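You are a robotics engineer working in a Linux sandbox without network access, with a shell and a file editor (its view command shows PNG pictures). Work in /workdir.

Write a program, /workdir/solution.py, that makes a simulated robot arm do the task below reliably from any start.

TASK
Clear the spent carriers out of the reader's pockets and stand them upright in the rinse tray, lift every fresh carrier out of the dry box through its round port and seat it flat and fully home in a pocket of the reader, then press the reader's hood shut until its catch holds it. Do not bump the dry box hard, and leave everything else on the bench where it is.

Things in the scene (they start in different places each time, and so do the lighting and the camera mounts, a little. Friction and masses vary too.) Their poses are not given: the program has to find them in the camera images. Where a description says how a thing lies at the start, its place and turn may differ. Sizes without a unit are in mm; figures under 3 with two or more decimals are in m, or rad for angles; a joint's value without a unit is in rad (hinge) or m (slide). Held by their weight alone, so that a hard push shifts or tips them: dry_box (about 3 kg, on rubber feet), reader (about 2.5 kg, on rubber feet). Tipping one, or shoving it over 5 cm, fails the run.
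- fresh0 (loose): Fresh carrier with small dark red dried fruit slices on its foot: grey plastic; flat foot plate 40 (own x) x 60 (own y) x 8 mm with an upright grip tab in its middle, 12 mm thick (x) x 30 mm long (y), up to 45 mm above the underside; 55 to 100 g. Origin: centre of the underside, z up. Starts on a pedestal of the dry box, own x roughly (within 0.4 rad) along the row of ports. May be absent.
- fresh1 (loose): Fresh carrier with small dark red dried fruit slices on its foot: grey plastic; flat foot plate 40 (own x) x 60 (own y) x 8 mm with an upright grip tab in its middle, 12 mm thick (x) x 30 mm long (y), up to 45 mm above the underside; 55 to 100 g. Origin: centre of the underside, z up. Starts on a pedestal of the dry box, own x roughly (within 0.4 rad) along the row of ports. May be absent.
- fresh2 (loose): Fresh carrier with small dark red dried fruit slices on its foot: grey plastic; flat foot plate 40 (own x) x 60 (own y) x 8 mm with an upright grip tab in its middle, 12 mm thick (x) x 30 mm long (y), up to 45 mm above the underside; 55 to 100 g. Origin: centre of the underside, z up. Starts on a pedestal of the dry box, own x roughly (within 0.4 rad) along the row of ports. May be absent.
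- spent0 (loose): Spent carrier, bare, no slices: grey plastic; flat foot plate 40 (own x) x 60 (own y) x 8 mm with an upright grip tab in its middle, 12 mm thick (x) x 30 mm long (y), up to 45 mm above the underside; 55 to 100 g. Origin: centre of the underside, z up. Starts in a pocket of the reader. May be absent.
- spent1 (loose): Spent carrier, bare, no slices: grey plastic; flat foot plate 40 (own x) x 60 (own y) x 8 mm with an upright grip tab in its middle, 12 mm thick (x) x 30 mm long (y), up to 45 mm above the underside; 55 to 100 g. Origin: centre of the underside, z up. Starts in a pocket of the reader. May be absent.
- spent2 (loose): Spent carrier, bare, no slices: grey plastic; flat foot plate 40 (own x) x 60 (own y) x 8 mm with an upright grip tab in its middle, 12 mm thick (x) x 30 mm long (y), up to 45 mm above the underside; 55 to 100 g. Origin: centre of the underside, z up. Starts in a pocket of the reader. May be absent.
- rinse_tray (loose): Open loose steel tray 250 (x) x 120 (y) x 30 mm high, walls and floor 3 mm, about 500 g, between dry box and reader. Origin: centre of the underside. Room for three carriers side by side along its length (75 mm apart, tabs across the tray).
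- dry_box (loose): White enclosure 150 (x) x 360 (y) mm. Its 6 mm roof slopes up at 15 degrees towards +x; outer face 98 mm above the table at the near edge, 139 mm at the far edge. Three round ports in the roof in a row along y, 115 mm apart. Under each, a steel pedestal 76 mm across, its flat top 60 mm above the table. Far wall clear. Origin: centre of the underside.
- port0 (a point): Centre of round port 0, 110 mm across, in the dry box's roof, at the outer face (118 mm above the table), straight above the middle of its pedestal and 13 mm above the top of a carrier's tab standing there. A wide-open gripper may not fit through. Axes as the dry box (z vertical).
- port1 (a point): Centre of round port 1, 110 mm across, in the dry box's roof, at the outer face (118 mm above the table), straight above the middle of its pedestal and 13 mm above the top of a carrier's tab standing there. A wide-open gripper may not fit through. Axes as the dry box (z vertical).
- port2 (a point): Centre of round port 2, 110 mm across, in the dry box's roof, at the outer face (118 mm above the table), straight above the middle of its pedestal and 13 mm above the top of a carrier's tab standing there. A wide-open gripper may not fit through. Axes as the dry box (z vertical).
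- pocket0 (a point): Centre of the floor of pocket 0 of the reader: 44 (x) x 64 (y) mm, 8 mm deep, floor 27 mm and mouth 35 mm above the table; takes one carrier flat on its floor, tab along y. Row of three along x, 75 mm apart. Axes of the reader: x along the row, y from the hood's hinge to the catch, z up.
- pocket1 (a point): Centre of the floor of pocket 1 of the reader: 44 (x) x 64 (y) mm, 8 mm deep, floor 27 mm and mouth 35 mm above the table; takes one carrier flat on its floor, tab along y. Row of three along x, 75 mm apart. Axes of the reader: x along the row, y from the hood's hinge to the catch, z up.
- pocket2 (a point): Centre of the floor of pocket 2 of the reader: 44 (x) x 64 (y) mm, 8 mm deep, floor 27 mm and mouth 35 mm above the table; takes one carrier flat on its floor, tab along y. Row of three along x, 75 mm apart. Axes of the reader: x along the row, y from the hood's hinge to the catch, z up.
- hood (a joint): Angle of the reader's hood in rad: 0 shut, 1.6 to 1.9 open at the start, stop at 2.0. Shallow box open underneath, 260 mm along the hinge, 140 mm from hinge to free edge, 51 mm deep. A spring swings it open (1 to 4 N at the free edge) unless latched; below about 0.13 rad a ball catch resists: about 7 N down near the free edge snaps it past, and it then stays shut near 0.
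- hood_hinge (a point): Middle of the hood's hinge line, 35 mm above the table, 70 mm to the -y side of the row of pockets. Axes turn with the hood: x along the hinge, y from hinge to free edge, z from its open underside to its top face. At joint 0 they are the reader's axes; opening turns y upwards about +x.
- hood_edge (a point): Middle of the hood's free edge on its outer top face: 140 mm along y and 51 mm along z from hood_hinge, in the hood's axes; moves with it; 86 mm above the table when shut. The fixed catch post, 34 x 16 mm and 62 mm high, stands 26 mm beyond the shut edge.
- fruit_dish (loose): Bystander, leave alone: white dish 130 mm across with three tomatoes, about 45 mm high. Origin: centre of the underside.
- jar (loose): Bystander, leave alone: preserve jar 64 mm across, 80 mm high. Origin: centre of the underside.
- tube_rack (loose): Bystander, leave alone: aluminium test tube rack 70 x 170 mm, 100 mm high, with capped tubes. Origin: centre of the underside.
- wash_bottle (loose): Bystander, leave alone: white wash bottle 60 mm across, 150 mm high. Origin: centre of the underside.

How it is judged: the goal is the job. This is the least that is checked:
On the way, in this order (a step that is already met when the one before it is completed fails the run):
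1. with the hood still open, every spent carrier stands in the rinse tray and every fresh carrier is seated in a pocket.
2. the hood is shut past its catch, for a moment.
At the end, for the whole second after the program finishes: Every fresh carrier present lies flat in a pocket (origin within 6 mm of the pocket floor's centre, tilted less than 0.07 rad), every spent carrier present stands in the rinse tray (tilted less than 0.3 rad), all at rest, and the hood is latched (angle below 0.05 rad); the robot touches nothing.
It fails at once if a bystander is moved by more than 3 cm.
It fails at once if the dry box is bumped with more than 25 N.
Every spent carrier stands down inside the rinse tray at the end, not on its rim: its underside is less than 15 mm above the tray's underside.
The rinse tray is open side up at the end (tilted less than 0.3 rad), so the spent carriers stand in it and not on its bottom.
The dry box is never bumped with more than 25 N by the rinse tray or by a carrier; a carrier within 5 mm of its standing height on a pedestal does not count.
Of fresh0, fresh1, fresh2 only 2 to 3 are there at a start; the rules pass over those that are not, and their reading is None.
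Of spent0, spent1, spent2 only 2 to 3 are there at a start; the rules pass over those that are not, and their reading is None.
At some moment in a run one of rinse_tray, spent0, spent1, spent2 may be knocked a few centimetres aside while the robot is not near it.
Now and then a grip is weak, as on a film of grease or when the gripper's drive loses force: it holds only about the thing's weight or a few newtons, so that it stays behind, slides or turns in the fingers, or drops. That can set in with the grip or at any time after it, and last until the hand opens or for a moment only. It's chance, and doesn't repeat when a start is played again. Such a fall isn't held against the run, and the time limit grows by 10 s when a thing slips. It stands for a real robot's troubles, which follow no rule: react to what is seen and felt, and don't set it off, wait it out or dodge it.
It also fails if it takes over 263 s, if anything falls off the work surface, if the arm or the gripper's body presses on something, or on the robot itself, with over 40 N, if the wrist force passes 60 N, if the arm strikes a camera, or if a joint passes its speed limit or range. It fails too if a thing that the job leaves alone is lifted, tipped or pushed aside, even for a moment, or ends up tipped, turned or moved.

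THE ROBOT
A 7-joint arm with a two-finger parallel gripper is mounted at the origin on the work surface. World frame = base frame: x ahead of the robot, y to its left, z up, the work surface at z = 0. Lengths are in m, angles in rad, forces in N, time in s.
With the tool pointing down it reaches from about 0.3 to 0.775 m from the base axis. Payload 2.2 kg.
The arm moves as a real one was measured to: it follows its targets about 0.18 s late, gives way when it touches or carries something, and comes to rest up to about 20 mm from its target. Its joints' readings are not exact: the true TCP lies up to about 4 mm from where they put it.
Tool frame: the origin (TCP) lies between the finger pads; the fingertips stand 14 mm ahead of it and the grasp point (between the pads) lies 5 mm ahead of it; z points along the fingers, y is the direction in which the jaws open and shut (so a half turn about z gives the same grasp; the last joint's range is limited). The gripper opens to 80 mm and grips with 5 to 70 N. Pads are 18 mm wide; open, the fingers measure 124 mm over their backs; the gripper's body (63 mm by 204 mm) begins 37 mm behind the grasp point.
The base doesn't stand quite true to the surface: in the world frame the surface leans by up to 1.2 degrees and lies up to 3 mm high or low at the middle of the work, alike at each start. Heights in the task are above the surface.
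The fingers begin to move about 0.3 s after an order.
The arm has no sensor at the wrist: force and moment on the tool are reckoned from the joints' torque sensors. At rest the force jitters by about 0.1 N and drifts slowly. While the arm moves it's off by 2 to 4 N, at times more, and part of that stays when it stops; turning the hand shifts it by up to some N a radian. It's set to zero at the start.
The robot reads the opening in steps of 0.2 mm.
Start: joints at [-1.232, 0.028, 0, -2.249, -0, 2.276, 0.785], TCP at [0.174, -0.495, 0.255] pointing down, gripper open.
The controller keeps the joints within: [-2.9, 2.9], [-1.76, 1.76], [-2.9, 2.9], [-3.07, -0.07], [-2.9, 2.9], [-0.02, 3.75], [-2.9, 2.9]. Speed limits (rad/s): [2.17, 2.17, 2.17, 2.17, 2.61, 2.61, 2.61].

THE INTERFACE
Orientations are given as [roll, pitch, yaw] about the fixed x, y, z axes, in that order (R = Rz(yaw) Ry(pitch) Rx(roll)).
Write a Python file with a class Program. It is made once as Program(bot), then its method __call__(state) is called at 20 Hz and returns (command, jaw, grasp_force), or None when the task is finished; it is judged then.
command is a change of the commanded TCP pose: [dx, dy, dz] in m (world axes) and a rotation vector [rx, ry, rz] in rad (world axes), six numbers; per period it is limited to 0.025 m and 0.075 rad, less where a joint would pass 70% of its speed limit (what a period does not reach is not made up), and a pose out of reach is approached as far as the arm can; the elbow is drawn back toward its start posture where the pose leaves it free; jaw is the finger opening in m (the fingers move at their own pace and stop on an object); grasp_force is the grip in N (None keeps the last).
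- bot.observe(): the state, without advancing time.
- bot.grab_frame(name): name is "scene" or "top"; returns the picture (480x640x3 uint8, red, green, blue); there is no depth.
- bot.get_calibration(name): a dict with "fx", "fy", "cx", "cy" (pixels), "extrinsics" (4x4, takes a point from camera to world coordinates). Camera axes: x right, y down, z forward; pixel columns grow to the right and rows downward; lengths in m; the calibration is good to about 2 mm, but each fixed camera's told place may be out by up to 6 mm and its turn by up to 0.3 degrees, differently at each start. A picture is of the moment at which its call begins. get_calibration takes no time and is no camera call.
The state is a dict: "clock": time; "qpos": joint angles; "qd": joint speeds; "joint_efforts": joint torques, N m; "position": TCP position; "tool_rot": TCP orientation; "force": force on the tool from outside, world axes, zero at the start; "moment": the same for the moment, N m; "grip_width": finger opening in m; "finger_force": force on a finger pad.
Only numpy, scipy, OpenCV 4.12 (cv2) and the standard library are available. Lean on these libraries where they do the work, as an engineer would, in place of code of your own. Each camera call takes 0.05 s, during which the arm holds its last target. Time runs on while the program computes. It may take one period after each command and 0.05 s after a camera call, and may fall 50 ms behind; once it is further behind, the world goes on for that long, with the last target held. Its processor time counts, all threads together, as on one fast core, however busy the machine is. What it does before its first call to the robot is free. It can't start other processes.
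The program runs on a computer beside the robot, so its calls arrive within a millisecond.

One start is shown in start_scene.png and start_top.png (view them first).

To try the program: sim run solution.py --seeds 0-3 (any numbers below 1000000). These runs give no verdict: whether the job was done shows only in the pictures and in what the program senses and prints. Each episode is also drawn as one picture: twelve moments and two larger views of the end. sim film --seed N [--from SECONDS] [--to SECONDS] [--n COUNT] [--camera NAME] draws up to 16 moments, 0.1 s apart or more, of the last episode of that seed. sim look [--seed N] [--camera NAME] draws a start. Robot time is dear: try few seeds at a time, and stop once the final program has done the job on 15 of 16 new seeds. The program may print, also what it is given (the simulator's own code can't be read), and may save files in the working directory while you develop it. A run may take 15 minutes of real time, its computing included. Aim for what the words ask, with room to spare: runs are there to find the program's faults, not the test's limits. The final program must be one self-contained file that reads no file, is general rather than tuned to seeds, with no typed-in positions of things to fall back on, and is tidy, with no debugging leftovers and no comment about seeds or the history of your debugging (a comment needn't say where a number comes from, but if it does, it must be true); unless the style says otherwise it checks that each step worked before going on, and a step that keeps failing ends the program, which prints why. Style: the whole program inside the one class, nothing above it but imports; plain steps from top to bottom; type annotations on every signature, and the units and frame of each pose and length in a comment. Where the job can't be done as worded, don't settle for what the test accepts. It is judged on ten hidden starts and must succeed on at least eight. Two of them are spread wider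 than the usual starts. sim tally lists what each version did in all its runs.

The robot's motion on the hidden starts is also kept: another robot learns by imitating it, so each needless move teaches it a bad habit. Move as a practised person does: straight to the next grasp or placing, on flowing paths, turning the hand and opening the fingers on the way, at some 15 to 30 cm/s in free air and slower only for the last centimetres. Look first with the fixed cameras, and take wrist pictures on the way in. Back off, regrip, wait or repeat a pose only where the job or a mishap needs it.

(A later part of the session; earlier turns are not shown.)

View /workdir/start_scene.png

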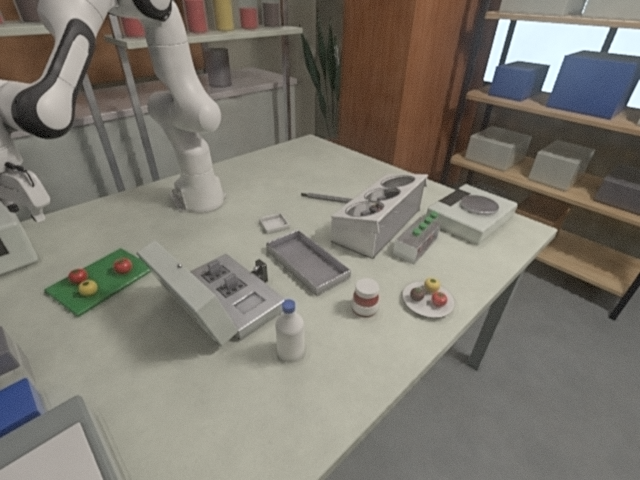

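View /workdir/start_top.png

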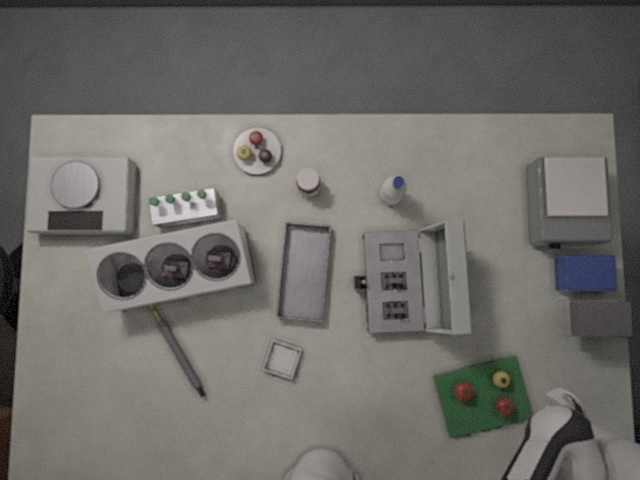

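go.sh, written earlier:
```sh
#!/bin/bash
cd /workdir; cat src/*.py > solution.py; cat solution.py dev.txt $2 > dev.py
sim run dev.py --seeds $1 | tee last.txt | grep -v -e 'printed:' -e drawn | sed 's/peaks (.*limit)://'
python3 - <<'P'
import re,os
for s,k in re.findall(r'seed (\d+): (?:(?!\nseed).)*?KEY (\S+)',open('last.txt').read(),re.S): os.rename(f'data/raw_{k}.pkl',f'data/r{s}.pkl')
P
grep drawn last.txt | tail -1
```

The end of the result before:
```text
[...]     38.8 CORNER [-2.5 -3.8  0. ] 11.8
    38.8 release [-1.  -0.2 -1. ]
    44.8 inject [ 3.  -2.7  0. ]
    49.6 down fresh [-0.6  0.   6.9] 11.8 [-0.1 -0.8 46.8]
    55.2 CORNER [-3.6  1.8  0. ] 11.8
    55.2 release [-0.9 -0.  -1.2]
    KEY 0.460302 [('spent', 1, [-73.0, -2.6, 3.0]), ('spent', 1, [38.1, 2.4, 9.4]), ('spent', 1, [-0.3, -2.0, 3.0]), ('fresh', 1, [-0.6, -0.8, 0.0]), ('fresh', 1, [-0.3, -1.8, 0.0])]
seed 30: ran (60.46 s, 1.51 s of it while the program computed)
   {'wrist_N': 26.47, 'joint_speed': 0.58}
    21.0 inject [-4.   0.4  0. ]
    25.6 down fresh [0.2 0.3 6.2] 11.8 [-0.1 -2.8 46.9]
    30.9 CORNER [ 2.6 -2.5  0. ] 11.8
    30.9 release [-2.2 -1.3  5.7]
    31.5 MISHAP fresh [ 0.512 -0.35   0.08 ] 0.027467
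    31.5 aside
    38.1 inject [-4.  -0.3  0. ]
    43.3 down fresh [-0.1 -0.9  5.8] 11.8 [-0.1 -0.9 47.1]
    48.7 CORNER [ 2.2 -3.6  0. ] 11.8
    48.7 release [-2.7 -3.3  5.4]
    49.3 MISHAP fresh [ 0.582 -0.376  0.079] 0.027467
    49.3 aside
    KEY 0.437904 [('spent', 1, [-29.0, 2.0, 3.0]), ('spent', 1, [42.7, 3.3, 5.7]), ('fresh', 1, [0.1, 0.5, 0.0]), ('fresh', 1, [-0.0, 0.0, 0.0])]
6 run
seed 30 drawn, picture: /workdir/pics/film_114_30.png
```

```bash
cd /workdir && cat src/*.py > solution.py && wc solution.py && cat solution.py | head -520
```

```bash
cd /workdir && cat go.sh dev.txt miss.txt ed.py; sim tally
```

```text
 1122  7455 64858 solution.py
import itertools
from collections import deque
from collections.abc import Generator, Sequence
from types import SimpleNamespace
from typing import Any

import cv2
import numpy as np
from scipy.spatial.distance import cdist
from scipy.spatial.transform import Rotation


class Program:
    """Swap the reader's spent carriers for the fresh ones in the dry box, then shut its hood.

    Units are m, rad, s and N. Unless a comment names another frame, points and poses are in
    the bench frame: the world frame levelled so that the work surface is z = 0. A pose is a
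    4x4 matrix from a thing's own frame to the bench frame. Steps that move the arm are
    generators which yield one command per period.
    """

    PERIOD = 0.05  # s
    UP = np.array([0.0, 0.0, 1.0])
    # How the base stands to the surface, measured by touch: world z = height (m) + slopes . (x, y).
    SURFACE_HEIGHT = -0.0091
    SURFACE_SLOPES = (0.0142, 0.0040)

    # Lengths in m, each in the frame of the thing it belongs to; heights are above the surface.
    FOOT = ((-0.02, -0.03, 0.0), (0.02, 0.03, 0.008))  # opposite corners
    TAB = ((-0.006, -0.015, 0.008), (0.006, 0.015, 0.045))
    MIDDLE = 0.015  # of a carrier, above its underside
    GRIP_HEIGHT = 0.045  # of the TCP above a held carrier's underside
    FINGERTIP = 0.014  # ahead of the TCP
    POCKET_X = (-0.075, 0.0, 0.075)
    POCKET_FLOOR = 0.027
    POCKET_PLAY = 0.002  # on each side of a carrier's foot
    DECK = 0.035
    PORT_Y = (-0.115, 0.0, 0.115)
    PEDESTAL = 0.060
    ROOF_MIDDLE = 0.1185
    ROOF_SLOPE = 0.268  # m per m along the dry box's x
    TRAY_FLOOR = 0.003
    # The dark round cap on top of the wrist, m, from the TCP in the axes of the arm's sixth link.
    CAP_CENTRE = np.array([0.0014, 0.0043, -0.281])
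    CAP_RADIUS = 0.0328
    CAP_SLOPE = 0.26  # m per m along that link's x

    FAST, NEAR, SLOW = 0.27, 0.15, 0.027  # m/s: in free air, between things, into contact
    TURN_SPEED = 1.25  # rad/s
    JAW_MARGIN = 0.016  # m wider than the tab: narrow enough for a port and between carriers
    MOST_TILT = 0.8  # rad, of the hand from pointing down
    GRIP_FORCE = 50.0  # N
    TRIES = 7  # grasps of one carrier
    TRAY_VIEWS = ("top", "scene", "scene")  # from above, the tray's shadow looks much like the tray

    def __init__(self, bot: Any) -> None:
        cv2.setNumThreads(1)
        self.bot = bot
        self.models = self.build_models()
        lean = Rotation.from_rotvec([self.SURFACE_SLOPES[1], -self.SURFACE_SLOPES[0], 0.0])
        self.to_bench = np.linalg.inv(self.pose(self.SURFACE_HEIGHT * self.UP, lean))
        self.cameras: dict[str, SimpleNamespace] = {}
        self.sightings: list[tuple] = []  # reckoned centre of the cap, level shift to where seen (m)
        self.carriers: list[SimpleNamespace] = []
        self.held: SimpleNamespace | None = None
        self.grip = self.tab_grip(False, 0.0)  # TCP pose in the held carrier's frame
        self.pocket_shift = np.zeros(3)  # m, from where pockets are seen to where they were felt
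        self.jaw = 0.08  # m
        self.steps = self.run()

    def __call__(self, state: dict) -> tuple | None:
        self.sense(state)
        try:
            return next(self.steps, None)
        except RuntimeError as reason:
            print(f"Stopped: {reason}")
            return None

    # ------------------------------------------------------------------ the job

    def run(self) -> Generator:
        """Look, move the spent carriers and then the fresh ones, check them, shut the hood."""
        self.look(frames=3)
        self.first_grey = self.cameras["top"].grey
        self.find_things()
        self.bystanders = self.find_bystanders()
        self.start_control()
        while carrier := self.next_carrier():
            yield from self.transfer(carrier)
            if not self.next_carrier():
                yield from self.reach_behind_hood()
                self.survey()
                if not self.next_carrier() and any(c.score == np.inf for c in self.carriers):
                    yield from self.step_aside(self.reader)
                    self.survey()
                    if not self.next_carrier():
                        yield from self.reach_behind_hood()
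        yield from self.shut_hood()

    def transfer(self, carrier: SimpleNamespace) -> Generator:
        """Try once to bring a carrier where it belongs; if that fails, find out where it is."""
        carrier.tries += 1
        if carrier.tries > self.TRIES:
            raise RuntimeError(f"a {carrier.kind} carrier is not in place after {self.TRIES} tries")
        placed = False
        if (yield from self.pick_up(carrier)):
            if abs(self.grip[0, 1]) < 0.9 or -self.grip[2, 2] < np.cos(0.15):
                yield from self.stand_on_bench()
            elif carrier.kind == "spent":
                placed = yield from self.stand_in_tray()
            else:
                placed = yield from self.seat_in_pocket()
        if not placed:
            yield from self.look_for(carrier)

    def next_carrier(self) -> SimpleNamespace | None:
        """The nearest carrier that is not yet in place, spent ones first."""
        waiting = [c for c in self.carriers if not self.in_place(c)]
        return min(waiting, default=None, key=lambda c: (
            c.kind == "fresh", np.linalg.norm(self.within(self.tcp, c.pose))))

    def pick_up(self, carrier: SimpleNamespace) -> Generator[tuple, None, bool]:
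        """Grip a carrier's tab and lift it free; say whether it is in the hand."""
        in_box = self.in_box(carrier.pose)
        self.grip = self.tab_grip(False, 0.0) if in_box else self.choose_grip(carrier)
        grasp = self.easier_half_turn(self.for_arm(carrier.pose) @ self.grip)
        self.grip = np.linalg.inv(self.for_arm(carrier.pose)) @ grasp
        width = abs(self.grip[:3, 1]) @ np.ptp(self.TAB, axis=0)
        way_out = grasp.copy()
        if in_box:
            # The hand leans so that its body clears the roof's high edge. The pads then tip the
            # carrier most of the way with them, and it leaves by the middle of the port.
            lean = np.array([0, 0, 0, 0, -0.08 * carrier.pose[:3, 1] @ self.box[:3, 1], 0])  # rad
            grasp = self.displaced(grasp, [0, 0, 0, *carrier.pose[:3, :3] @ lean[3:]])
            self.grip = self.displaced(self.grip, 0.38 * lean)
            way_out[:2, 3] = self.for_arm(self.nearest(self.pedestals(), carrier.pose))[:2, 3]
        self.jaw = width + self.JAW_MARGIN
        first = not self.sightings
        yield from self.travel(self.raised(grasp, 0.07 if first else 0.032))
        if first:
            self.look(["top"])
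            self.sight_wrist()
            grasp = self.for_arm(grasp)
            yield from self.move(self.raised(grasp, 0.032), self.NEAR)
        if (yield from self.feel_down(grasp, 0.05)) and self.tcp[2, 3] > grasp[2, 3] + 0.007:
            return False
        self.held = carrier
        yield from self.work_jaw(0.0)
        if not -0.002 < self.state["grip_width"] - width < 0.004:
            return False
        # The jaws centre the tab between them; along the pads it stays where it was gripped.
        miss = self.within(self.for_arm(carrier.pose), self.tcp) - self.grip[:3, 3]
        self.grip[:3, 3] += miss - (miss @ self.grip[:3, 1]) * self.grip[:3, 1]
        self.halt(self.tcp)
        yield from self.move(self.raised(self.goal, 0.01), 0.06, touching=True)
        if in_box:
            yield from self.move(self.raised(way_out, 0.035), 0.1)
        return not self.load_lost()

    def stand_in_tray(self) -> Generator[tuple, None, bool]:
        """Stand the held carrier on the tray's floor; say whether it was felt to get there."""
        place = self.free_place_in_tray()
        height = yield from self.lower_onto(self.hand_on(place), 0.025)
        if height > 0.018 and not self.load_lost():  # on the rim or on a tab: something has moved
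            yield from self.step_aside(self.tray)
            self.survey()
            place = self.free_place_in_tray()
            height = yield from self.lower_onto(self.hand_on(place), 0.045)
        return (yield from self.let_go(place)) and height < 0.018

    def seat_in_pocket(self) -> Generator[tuple, None, bool]:
        """Seat the held carrier in a free pocket; say whether it was felt to be home."""
        others = [c.pose for c in self.carriers if c is not self.held]
        free = [pocket for pocket in self.pockets()
                if all(np.linalg.norm(self.within(pocket, other)) > 0.04 for other in others)]
        if not free:
            raise RuntimeError("no pocket is free for a fresh carrier")
        # The pocket farthest from the base is filled last, as the arm hides it least afterwards.
        to_come = sum(c.kind == "fresh" and not self.in_place(c) for c in self.carriers)
        pocket = sorted(free, key=lambda pocket: np.linalg.norm(pocket[:2, 3]))[-to_come:][0]
        hand = self.level_pose(self.pocket_shift) @ self.hand_on(pocket)
        height = yield from self.lower_onto(hand, 0.032)
        if height > 0.004 and not self.load_lost():
            shift = yield from self.feel_for_pocket(hand)
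            height = self.tcp[2, 3] - hand[2, 3]
            if height <= 0.004 and np.linalg.norm(shift) < 0.005:  # more than that was a slip
                self.pocket_shift += 0.7 * shift
        return (yield from self.let_go(pocket)) and height <= 0.004

    def stand_on_bench(self) -> Generator:
        """Set an awkwardly held carrier down on bare bench, as upright as the hand can turn it."""
        place = self.free_place_on_bench()
        yield from self.lower_onto(self.for_arm(place) @ self.grip, 0.025)
        yield from self.let_go(place)

    def lower_onto(self, hand: np.ndarray, slowly_from: float) -> Generator[tuple, None, float]:
        """Carry the load to a TCP pose, feeling down from a height (m); give the height left (m)."""
        yield from self.travel(self.raised(hand, slowly_from))
        if not self.load_lost():
            yield from self.feel_down(self.raised(hand, -0.012), self.SLOW)
        return self.tcp[2, 3] - hand[2, 3]

    def feel_for_pocket(self, hand: np.ndarray) -> Generator[tuple, None, np.ndarray]:
        """From the rim, dip a corner of the foot in, touch two walls, and lay it flat in the middle.

        Takes the TCP pose that should have seated the carrier; gives the level shift (m) it lacked.
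        """
        along, across = self.reader[:3, 0], self.reader[:3, 1]
        foot = np.linalg.inv(self.grip)[:3, 3]  # m, tool frame
        tilted = self.displaced(hand, [0, 0, 0, *(0.15 * across - 0.1 * along)])
        tilted[:2, 3] += (self.apply(hand, foot) - self.apply(tilted, foot))[:2]
        drawn_back = self.level_pose(-0.0055 * (along + across)) @ tilted
        height = self.tcp[2, 3] - hand[2, 3]
        yield from self.move(self.raised(self.goal, 0.005), 0.05)
        yield from self.move(self.raised(drawn_back, height + 0.01), self.SLOW)
        yield from self.feel_down(self.raised(drawn_back, height - 0.008), 0.02)
        shift = np.zeros(3)
        for axis in (across, along):  # one wall at a time, or friction wedges the foot on the first
            self.push = 3.5 * axis - 1.0 * self.UP
            yield from self.move(self.level_pose(0.009 * axis) @ self.goal, 0.03, touching=True)
            yield from self.hold(0.5, touching=True)
            wall = (self.apply(self.tcp, foot) - self.apply(hand, foot)) @ axis  # m
            shift += (wall - self.POCKET_PLAY) * axis
            self.push = np.zeros(3)
            back = (tilted[:3, 3] + shift - self.goal[:3, 3]) @ axis  # m
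            yield from self.move(self.level_pose(back * axis) @ self.goal, 0.05, touching=True)
        yield from self.hold(0.3, touching=True)
        yield from self.move(self.level_pose(shift + (height + 0.002) * self.UP) @ hand, 0.012)
        yield from self.hold(0.3)
        yield from self.feel_down(self.level_pose(shift - 0.012 * self.UP) @ hand, 0.02)
        return shift

    def let_go(self, place: np.ndarray) -> Generator[tuple, None, bool]:
        """Leave the load at a carrier pose, to be checked later; say whether it was still held."""
        if self.load_lost():
            return False
        yield from self.work_jaw(self.state["grip_width"] + self.JAW_MARGIN)
        self.held.pose = place
        self.held.score = np.inf  # no picture matches this, so the next clear one is searched
        self.held = None
        return True

    def work_jaw(self, opening: float) -> Generator:
        """Order a finger opening (m), look round while the fingers start, wait until they stop."""
        self.jaw, ordered, first = opening, self.state["clock"], self.state["grip_width"]
        yield from self.hold(0.1, touching=True)
        self.survey()
        while self.state["clock"] < ordered + 1.5:
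            width = self.state["grip_width"]
            yield self.step(self.goal, touching=True)
            if abs(width - first) > 0.002 and abs(self.state["grip_width"] - width) < 0.0003:
                return

    def look_for(self, carrier: SimpleNamespace) -> Generator:
        """After a mishap, open the hand and find the carrier, clearing the view if need be."""
        lost_at = self.tcp[:3, 3]
        self.held = None
        if self.jaw == 0.0:
            self.jaw = min(0.08, max(self.state["grip_width"], 0.012) + self.JAW_MARGIN)
            yield from self.hold(0.5, touching=self.state["grip_width"] > 0.006)
        if not self.in_box(carrier.pose):
            self.look(["scene"])
            score, pose = self.fit(carrier.kind, carrier.pose, 0.0, 0.05, ["scene"])
            if score > 2.6 and not self.in_place(carrier):  # it stayed behind
                carrier.pose = pose
                return
        yield from self.step_aside(self.tcp)
        self.look(frames=2)
        self.follow_tray()
        self.refind(carrier, lost_at, 0.25, [carrier])

    def step_aside(self, place: np.ndarray) -> Generator:
        """Swing the arm up and out of the cameras' view of a pose."""
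        x, y = place[:2, 3]
        bearing = np.arctan2(y, x) + (0.65 if y < 0.05 else -0.85)  # rad; the forearm bulges left
        aside = self.level_pose([0, 0, 0], bearing) @ self.level_pose([0.42, 0.0, 0.18])
        yield from self.travel(self.easier_half_turn(aside @ self.tab_grip(False, 0.0)))
        yield from self.hold(0.3)

    def reach_behind_hood(self) -> Generator:
        """Bring the fingertips down just behind the open hood's free edge."""
        behind = [*(-0.03 * self.reader[:3, 1]), 0, 0, 0]
        yield from self.travel(self.displaced(self.hand_on_hood(self.hood_angle), behind))
        yield from self.hold(0.3)

    def shut_hood(self) -> Generator:
        """Swing the hood down with the fingertips, press it past the catch, and see that it stays."""
        pressed = self.hand_on_hood(0.0)
        for angle in np.arange(self.hood_angle, 0.2, -0.055):
            yield from self.move(self.hand_on_hood(angle), self.NEAR)
        for force in (22.0, 28.0, 34.0):  # N, the most to press with
            unloaded = np.median(self.lift_forces)
            for pose in self.line(self.raised(pressed, -0.05), 0.04):
                load = self.state["force"][2] - unloaded
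                if load > force or (load > force - 12 and self.tcp[2, 3] < pressed[2, 3] + 0.002):
                    break
                yield self.step(pose, touching=True)
            self.halt(self.smoothed[-1])
            yield from self.move(self.raised(pressed, 0.01), 0.1, touching=True)
            yield from self.move(self.raised(pressed, 0.05), self.NEAR)
            yield from self.hold(0.5)
            self.look()
            if self.find_hood_angle() < 0.07:
                return
        raise RuntimeError("the hood's catch does not hold")

    # ------------------------------------------------------------------ planning

    def in_place(self, carrier: SimpleNamespace) -> bool:
        """Whether a spent carrier stands in the tray, or a fresh one lies flat in a pocket."""
        if carrier.kind == "spent":
            inside = abs(self.within(self.tray, carrier.pose)) < (0.118, 0.05, 0.014)
            return inside.all() and carrier.pose[2, 2] > np.cos(0.27)
        return self.in_pocket(carrier.pose)

    def in_pocket(self, pose: np.ndarray) -> bool:
        """Whether a carrier at this pose lies flat on a pocket's floor."""
        home = abs(self.within(self.nearest(self.pockets(), pose), pose)) < 0.0045
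        return home.all() and pose[2, 2] > np.cos(0.07)

    def in_box(self, pose: np.ndarray) -> bool:
        """Whether a carrier at this pose is under the dry box's roof."""
        return (abs(self.within(self.box, pose)) < (0.075, 0.18, 0.09)).all()

    def nearest(self, poses: Sequence[np.ndarray], to: np.ndarray) -> np.ndarray:
        """The one of some poses whose origin is nearest to that of another."""
        return min(poses, key=lambda pose: np.linalg.norm(self.within(pose, to)))

    @staticmethod
    def wrist_angle(hand: np.ndarray) -> float:
        """About where the last joint stands (rad) with the TCP at a pose that points down."""
        yaw = np.arctan2(hand[1, 0] + hand[0, 1], hand[0, 0] - hand[1, 1])
        return (np.arctan2(hand[1, 3], hand[0, 3]) - yaw + 1.25 * np.pi) % (2 * np.pi) - np.pi

    def wrist_strain(self, hand: np.ndarray) -> float:
        """How far (rad) a TCP pose takes the last joint from the middle of the range in use."""
        return abs(self.wrist_angle(hand) + 0.65)

    def easier_half_turn(self, hand: np.ndarray) -> np.ndarray:
        """Of a TCP pose and its twin a half turn round, the one that suits the last joint."""
        twin = hand @ self.level_pose([0, 0, 0], np.pi)
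        return min(hand, twin, key=self.wrist_strain)

    def tab_grip(self, by_ends: bool, pitch: float) -> np.ndarray:
        """TCP pose in a carrier's frame, on the tab's flats or ends, pitched (rad) about the jaws."""
        turn = Rotation.from_euler("xyz", [np.pi, pitch, 0.0 if by_ends else np.pi / 2])
        grasp_point = self.pose([0, 0, self.GRIP_HEIGHT - 0.005 - 0.003 * abs(pitch)], turn)
        return grasp_point @ self.level_pose(-0.005 * self.UP)

    def hand_on(self, place: np.ndarray) -> np.ndarray:
        """The TCP pose that has the held carrier at a pose, whichever way round suits the wrist."""
        hands = [self.for_arm(place) @ self.level_pose([0, 0, 0], yaw) @ self.grip for yaw in (0, np.pi)]
        return min(hands, key=self.wrist_strain)

    def choose_grip(self, carrier: SimpleNamespace) -> np.ndarray:
        """The straightest grip (TCP pose in the carrier's frame) for which the arm has room."""
        if self.in_pocket(carrier.pose):
            return self.tab_grip(False, 0.0)
        options = sorted(itertools.product((False, True), np.arange(-21, 22) / 10),
                         key=lambda option: 0.5 * option[0] + abs(option[1]))
        columns = self.columns(carrier)
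        for by_ends, pitch in options:
            hand = self.easier_half_turn(carrier.pose @ self.tab_grip(by_ends, pitch))
            half_open = (self.JAW_MARGIN + np.ptp(self.TAB, axis=0)[int(by_ends)]) / 2
            tips = hand[2, 3] - abs(hand[2, :3]) @ (0.01, half_open + 0.008, self.FINGERTIP)
            hand = self.raised(hand, max(0.0, self.lowest(carrier.pose) + 0.002 - tips))
            if -hand[2, 2] > np.cos(self.MOST_TILT) and self.has_room(hand, half_open, columns):
                return np.linalg.inv(carrier.pose) @ hand
        raise RuntimeError(f"a {carrier.kind} carrier lies where the hand has no room to grip it")

    def has_room(self, hand: np.ndarray, half_open: float, points: np.ndarray) -> bool:
        """Whether the arm reaches a TCP pose, each finger half_open (m) out, clear of points (m)."""
        local = self.apply(np.linalg.inv(hand), points)
        for ahead, half_sizes in ((0.0, (0.012, half_open + 0.012, 0.013)),  # m: fingertips,
                                  (-0.022, (0.013, half_open + 0.024, 0.012)),  # finger roots,
                                  (-0.07, (0.036, 0.106, 0.042))):  # body
            if (abs(local - ahead * self.UP) < half_sizes).all(axis=1).any():
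                return False
            if self.apply(hand, ahead * self.UP)[2] < abs(hand[2, :3]) @ half_sizes:
                return False
        joints = np.array([np.arctan2(hand[1, 3], hand[0, 3]), 0.3, 0, -2.2, 0, 2.4, self.wrist_angle(hand)])
        for _ in range(20):
            links = self.link_poses(joints)
            error = self.difference(links[7], hand)
            elbow_still = self.jacobian(links) * [1, 1, 0, 1, 1, 1, 1]
            joints += np.clip(np.linalg.pinv(elbow_still) @ error, -0.2, 0.2)
        in_range = abs(joints - [0, 0, 0, -1.57, 0, 1.87, 0]) < [2.7, 1.6, 2.7, 1.4, 1.7, 1.7, 2.7]
        balls = self.arm_balls(links, with_hand=False)
        clearance = np.minimum(cdist(balls[:, :3], points).min(axis=1), balls[:, 2])
        return in_range.all() and abs(error).max() < 0.002 and (clearance > balls[:, 3]).all()

    def hand_on_hood(self, angle: float) -> np.ndarray:
        """The TCP pose with the fingertips' front edges on the hood's top face at its angle (rad)."""
        touched = self.apply(self.hood_pose(angle), [0.0, 0.123, 0.051])
        hand = self.easier_half_turn(self.reader @ self.tab_grip(False, 0.0))
        hand[:3, 3] = touched - 0.009 * self.reader[:3, 1] + self.FINGERTIP * self.UP
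        return self.for_arm(hand)

    def obstacles(self, but: SimpleNamespace | None) -> np.ndarray:
        """Points (m) along the edges of the things on the bench, but for one carrier."""
        things = [("dry box", self.box), ("reader", self.reader), ("tray", self.tray),
                  ("hood", self.hood_pose(self.hood_angle))]
        things += [(c.kind, c.pose) for c in self.carriers if c is not but]
        return np.vstack([self.bystanders,
                          *(self.apply(pose, self.models[kind].edges[:, :3]) for kind, pose in things)])

    def columns(self, but: SimpleNamespace | None) -> np.ndarray:
        """The obstacles' points (m), repeated downwards as far as the bench."""
        tops = self.obstacles(but)
        points = np.vstack([tops - drop * self.UP for drop in np.arange(0, 0.18, 0.02)])
        return points[points[:, 2] > 0.005]

    def free_place_on_bench(self) -> np.ndarray:
        """A pose for the held carrier on the nearest bare patch of bench where the arm has room."""
        camera = self.cameras["top"]
        smooth = cv2.GaussianBlur(self.first_grey, (0, 0), 1.0)
        bare = np.uint8(cv2.morphologyEx(smooth, cv2.MORPH_GRADIENT, np.ones((3, 3))) < 0.08)
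        spots = self.grid(0.64, 0.04)
        spots = spots[(abs(np.linalg.norm(spots, axis=1) - 0.5) < 0.18) & (spots[:, 0] > 0.15)]
        free = self.sample(cv2.distanceTransform(bare, cv2.DIST_L2, 3), self.project(camera, spots[None]))
        columns = self.columns(self.held)
        spots = spots[(free[0] > 16) & (cdist(spots[:, :2], columns[:, :2]).min(axis=1) > 0.06)]

        # With the hand pointing down the carrier leans by the grip's pitch. Tilting the hand takes
        # that back, which is of use only if the carrier then falls onto its foot.
        pitch = np.arctan2(self.grip[2, 0], -self.grip[2, 2])
        tilt = np.clip(pitch, -self.MOST_TILT, self.MOST_TILT) if abs(pitch) < 1.55 else 0.0
        for spot in sorted(spots, key=lambda spot: np.linalg.norm(spot - self.tcp[:3, 3])):
            for yaw in np.arctan2(spot[1], spot[0]) + np.pi / 2 + np.array([0, -0.7, 0.7, -1.4]):
                hand = self.pose(spot, Rotation.from_euler("xyz", [np.pi, tilt, yaw]))
                place = self.resting(hand @ np.linalg.inv(self.grip), 0.0)
                place[:2, 3] = spot[:2]
                if self.has_room(place @ self.grip, 0.025, columns):
                    return place
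        raise RuntimeError("there is no bare bench to stand a fallen carrier on")

    def free_place_in_tray(self) -> np.ndarray:
        """A carrier pose in the tray that leaves room for the hand and for the carriers to come."""
        standing = [self.within(self.tray, c.pose) for c in self.carriers if c is not self.held]
        taken = tuple(x for x, y, _ in standing if abs(x) < 0.125 and abs(y) < 0.06)
        to_come = sum(c.kind == "spent" and (c is self.held or not self.in_place(c)) for c in self.carriers)
        tall = self.apply(np.linalg.inv(self.tray), self.obstacles(self.held))
        tall = tall[tall[:, 2] > 0.066]
        places = np.arange(-0.08, 0.081, 0.005)  # m along the tray
        room = {x: np.max(abs(tall[:, :2] - (x, 0)) - (0.102, 0.032), axis=1).min() for x in places}

        def merit(row: tuple) -> float:
            spacing = min((abs(a - b) for k, a in enumerate(row) for b in row[:k] + taken), default=1.0)
            return (4 * min(spacing, 0.052) + 0.3 * min(spacing, 0.07) - 0.1 * max(map(abs, row))
                    + min(0.03, *(room[x] for x in row)))

        row = max(itertools.combinations(places, max(1, to_come)), key=merit)
        return self.tray @ self.level_pose([row[0], 0.0, self.TRAY_FLOOR])

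    def travel(self, end: np.ndarray) -> Generator:
        """Rise, cross in one arch just over whatever is in the way, and come down to a TCP pose."""
        start, change = self.goal, self.difference(self.goal, end)
        if abs(change[5]) > 2.0 and change[5] * (self.wrist_angle(end) - self.wrist_angle(start)) > 0:
            change[3:] *= 1 - 2 * np.pi / np.linalg.norm(change[3:])  # the short way hits a limit
        distance = np.linalg.norm(change[:2])
        time = max(distance / self.FAST, np.linalg.norm(change[3:]) / self.TURN_SPEED)
        periods = np.arange(int(time / self.PERIOD) + 5)
        shares = np.cumsum(np.minimum(1.0, np.minimum(periods / 2, (periods[::-1] + 1) / 7)))
        shares /= shares[-1]
        poses = [self.displaced(start, share * change) for share in shares]

        points = self.obstacles(self.held)
        below, radius = (self.GRIP_HEIGHT, 0.06) if self.held else (self.FINGERTIP, 0.05)  # m
        heights = []  # m, of the TCP
        for pose in poses:
            offsets = points[:, :2] - pose[:2, 3]
            under_load = points[np.hypot(*offsets.T) < radius, 2] + below
            under_body = points[(abs(offsets @ pose[:2, :2]) < (0.05, 0.12)).all(axis=1), 2] - 0.032
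            heights.append(np.max(np.r_[under_load, under_body] + 0.018, initial=pose[2, 3]))
        if min(-start[2, 2], -end[2, 2]) < np.cos(0.25):  # a tilted hand and wrist hang low and wide
            heights = np.maximum(heights, 0.23)
        heights = np.max(heights - 0.6 * distance * abs(shares - shares[:, None]), axis=1)
        for first, last in itertools.combinations(range(len(shares)), 2):
            span = heights[first:last + 1]
            np.maximum(span, np.linspace(span[0], span[-1], len(span)), out=span)
        poses = [self.raised(pose, height - pose[2, 3]) for pose, height in zip(poses, heights)]

        yield from self.move(poses[0], self.NEAR)
        for pose in poses[1:]:
            if self.load_lost():
                return
            if np.linalg.norm(self.within(self.smoothed[1], self.tcp)) > 0.035:
                raise RuntimeError("the arm has run into something")
            yield self.step(pose)
        yield from self.move(end, self.NEAR)

    # ------------------------------------------------------------------ finding things

    def find_things(self) -> None:
        """Find the dry box, the reader, the carriers in them, the hood and the tray."""
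        half_turn = self.level_pose([0, 0, 0], np.pi)
        poses = []
        for kind, height in (("dry box", self.ROOF_MIDDLE), ("reader", self.DECK)):
            rough = self.search(kind, height, poses)
            fits = [self.fit(kind, guess, 0.009, 0.06, ["top"]) for guess in (rough, rough @ half_turn)]
            merits = [score + self.scene_offset([(kind, pose)], height)[0] for score, pose in fits]
            poses.append(fits[np.argmax(merits)][1])
        self.box, self.reader = poses
        self.find_carriers()
        self.align_scene_camera()
        self.hood_angle = self.find_hood_angle()
        hood = self.hood_pose(self.hood_angle) @ self.level_pose([0, 0.07, 0.05])
        rough = self.search("tray", 0.03, [*poses, hood])
        self.tray_score, self.tray = self.fit("tray", rough, 0.045, 0.1, self.TRAY_VIEWS)

    def follow_tray(self) -> bool:
        """Say whether the tray is in view; if it has moved, find it and move its carriers along."""
        share = np.mean([self.share_in_view("tray", self.tray, name) for name in self.TRAY_VIEWS])
        if share < 0.7:
            return False
        still = self.fit("tray", self.tray, 0.003, 0.02, self.TRAY_VIEWS)[0]
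        if still < 0.9 * share * self.tray_score:
            score, tray = self.fit("tray", self.tray, 0.066, 0.25, self.TRAY_VIEWS)
            self.tray_score = score / share
            if score > 1.05 * still:
```

```text
#!/bin/bash
cd /workdir; cat src/*.py > solution.py; cat solution.py dev.txt $2 > dev.py
sim run dev.py --seeds $1 | tee last.txt | grep -v -e 'printed:' -e drawn | sed 's/peaks (.*limit)://'
python3 - <<'P'
import re,os
for s,k in re.findall(r'seed (\d+): (?:(?!\nseed).)*?KEY (\S+)',open('last.txt').read(),re.S): os.rename(f'data/raw_{k}.pkl',f'data/r{s}.pkl')
P
grep drawn last.txt | tail -1

import pickle
np.set_printoptions(suppress=True,linewidth=170,precision=3)
Base=Program
mm=lambda v:(1e3*np.asarray(v)).round(1)
class Program(Base):
    def __init__(s,bot):
        super().__init__(bot);s.log=[];s.fr=[];s.weak=False
    def P(s,*a): print('%.1f'%s.state['clock'],*a)
    def __call__(s,st):
        try: r=super().__call__(st)
        except Exception:
            import traceback;print(traceback.format_exc());r=None
        if r is None:
            k='%.6f'%s.bot.get_calibration('top')['extrinsics'][0,3];print('KEY',k,[(c.kind,c.tries,mm(s.within(s.nearest(s.pockets(),c.pose) if c.kind=='fresh' else s.tray,c.pose)).tolist()) for c in s.carriers])
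            s.look()
            pickle.dump((s.log,s.fr[:31]+s.fr[31:][-1:],{n:s.bot.get_calibration(n) for n in('top','scene')}),open(f'data/raw_{k}.pkl','wb'))
        else:
            s.log.append(dict(st,e=s.difference(s.tcp,s.smoothed[0]),trim=s.trim.copy(),p=s.tcp[:3,3]))
            w=s.held is not None and s.jaw==0 and st['finger_force']<18 and all(l['grip_width']<.0135 for l in s.log[-3:])
            if w!=s.weak:s.P('WEAK' if w else 'firm',round(st['finger_force'],1),st['grip_width'],s.tcp[:3,3])
            s.weak=w
        return r
    def look(s,names=('top','scene'),frames=1):
        super().look(names,frames);s.fr.append((s.state,{n:np.uint8(s.cameras[n].image+.5) for n in names},[(c.kind,c.pose,c.score,c is s.held) for c in s.carriers],getattr(s,'tray',None)))
    def follow_tray(s):
        T=s.tray;r=super().follow_tray();d=s.difference(T,s.tray)
        if s.carriers and np.linalg.norm(d[:2])>.006:s.P('TRAY MOVED',mm(d[[0,1,5]]))
        return r
    def refind(s,c,*a):
        T,sc=c.pose,c.score;s.ft=[];r=super().refind(c,*a)
        if not s.in_place(c) or len(s.ft)>2 or np.linalg.norm(s.within(T,c.pose))>.008 or c.pose[2,2]<.99:s.P('REFIND',len(s.fr)-1,c.kind,'%.2f->%.2f'%(sc,c.score),mm(c.pose[:3,3]),'up',c.pose[2,:3],mm(s.difference(T,c.pose)[:3]),np.array(s.ft).round(2).tolist())
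    def fit_tilt(s,*a):
        r=super().fit_tilt(*a);s.ft.append((r[0],np.arccos(min(1,r[1][2,2])),round(1e3*r[1][2,3])));return r
    def lower_onto(s,place,a):
        h=yield from super().lower_onto(place,a);(s.held.kind=='fresh' or abs(h)>.003) and not s.load_lost() and s.P('down',s.held.kind,mm(s.difference(place,s.tcp)[:3]),mm(s.state['grip_width']),mm(s.grip[:3,3]));return h
    def feel_for_pocket(s,p):
        h=yield from super().feel_for_pocket(p);s.cn=1;s.P('CORNER',mm(h@s.reader[:3,:3]),mm(s.state['grip_width']));return h
    def choose_grip(s,c):
        g=super().choose_grip(c)
        if not s.in_pocket(c.pose):s.P('GRIP',c.kind,mm(c.pose[:3,3]),c.pose[2,:3],'jaw',g[:3,1],'pitch %.2f'%np.arctan2(g[2,0],-g[2,2]))
        return g
    def let_go(s,p):
        if s.held.kind=='fresh' and s.__dict__.pop('cn',0):s.P('release',mm(s.within(s.for_arm(p),s.tcp@np.linalg.inv(s.grip))))
        return (yield from super().let_go(p))
    def step_aside(s,p):
        s.P('aside');yield from super().step_aside(p)
    def look_for(s,c,*a):
        s.P('MISHAP',c.kind,s.tcp[:3,3],s.state['grip_width']);yield from super().look_for(c,*a)

Dev=Program
class Program(Dev):
    def seat_in_pocket(s):
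        a=np.random.default_rng().uniform(0,6.28);s.pocket_shift=.004*np.array([np.cos(a),np.sin(a),0])*(s.held.tries==1);s.P('inject',mm(s.pocket_shift@s.reader[:3,:3]))
        return (yield from super().seat_in_pocket())
import glob,re
def sub(a,b):
    n=0
    for f in glob.glob('/workdir/src/*.py'):
        s=open(f).read()
        if a in s: n+=s.count(a);open(f,'w').write(s.replace(a,b))
    assert n==1,(n,a)
def meth(name,new):
    for f in glob.glob('/workdir/src/*.py'):
        s=open(f).read();m=re.search(r'^    def %s\(.*?(?=^    def |^    @|^    # ---|\Z)'%name,s,re.S|re.M)
        if m: open(f,'w').write(s[:m.start()]+(new.strip('\n')+'\n\n' if new else '')+s[m.end():]);return
    raise KeyError(name)
versions 1-1: 50 runs
version 2, exp1.py: 1 runs, on seeds 0; peak wrist force 16 N, highest fall 0 mm, largest shift of a thing to be left alone 0 mm
version 3, exp2.py: 2 runs, on seeds 1-2; peak wrist force 2 N, highest fall 0 mm, largest shift of a thing to be left alone 0 mm
version 4, exp3.py: 1 runs, on seeds 3; peak wrist force 7 N, highest fall 0 mm, largest shift of a thing to be left alone 0 mm
version 5, exp4.py: 6 runs, on seeds 4-9; peak wrist force 17 N, highest fall 0 mm, largest shift of a thing to be left alone 6 mm
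version 6, dev.py: 4 runs, on seeds 0-3; peak wrist force 28 N, highest fall 0 mm, largest shift of a thing to be left alone 0 mm
version 7, dev.py: 6 runs, on seeds 4-9; peak wrist force 12 N, highest fall 6 mm, largest shift of a thing to be left alone 7 mm
version 8, dev.py: 8 runs, on seeds 10-17; peak wrist force 28 N, highest fall 1 mm, largest shift of a thing to be left alone 0 mm
version 9, dev.py: 8 runs, on seeds 20-27; peak wrist force 30 N, highest fall 3 mm, largest shift of a thing to be left alone 0 mm
version 10, dev.py: 12 runs, on seeds 21-32; peak wrist force 28 N, highest fall 1 mm, largest shift of a thing to be left alone 0 mm
version 11, dev.py: 4 runs, on seeds 21-24; peak wrist force 4 N, highest fall 0 mm, largest shift of a thing to be left alone 0 mm
version 12, dev.py: 6 runs, on seeds 24-29; peak wrist force 28 N, highest fall 1 mm, largest shift of a thing to be left alone 0 mm
version 13, dev.py: 6 runs, on seeds 25-30; peak wrist force 28 N, highest fall 2 mm, largest shift of a thing to be left alone 0 mm
The program as it stands hasn't run.
```

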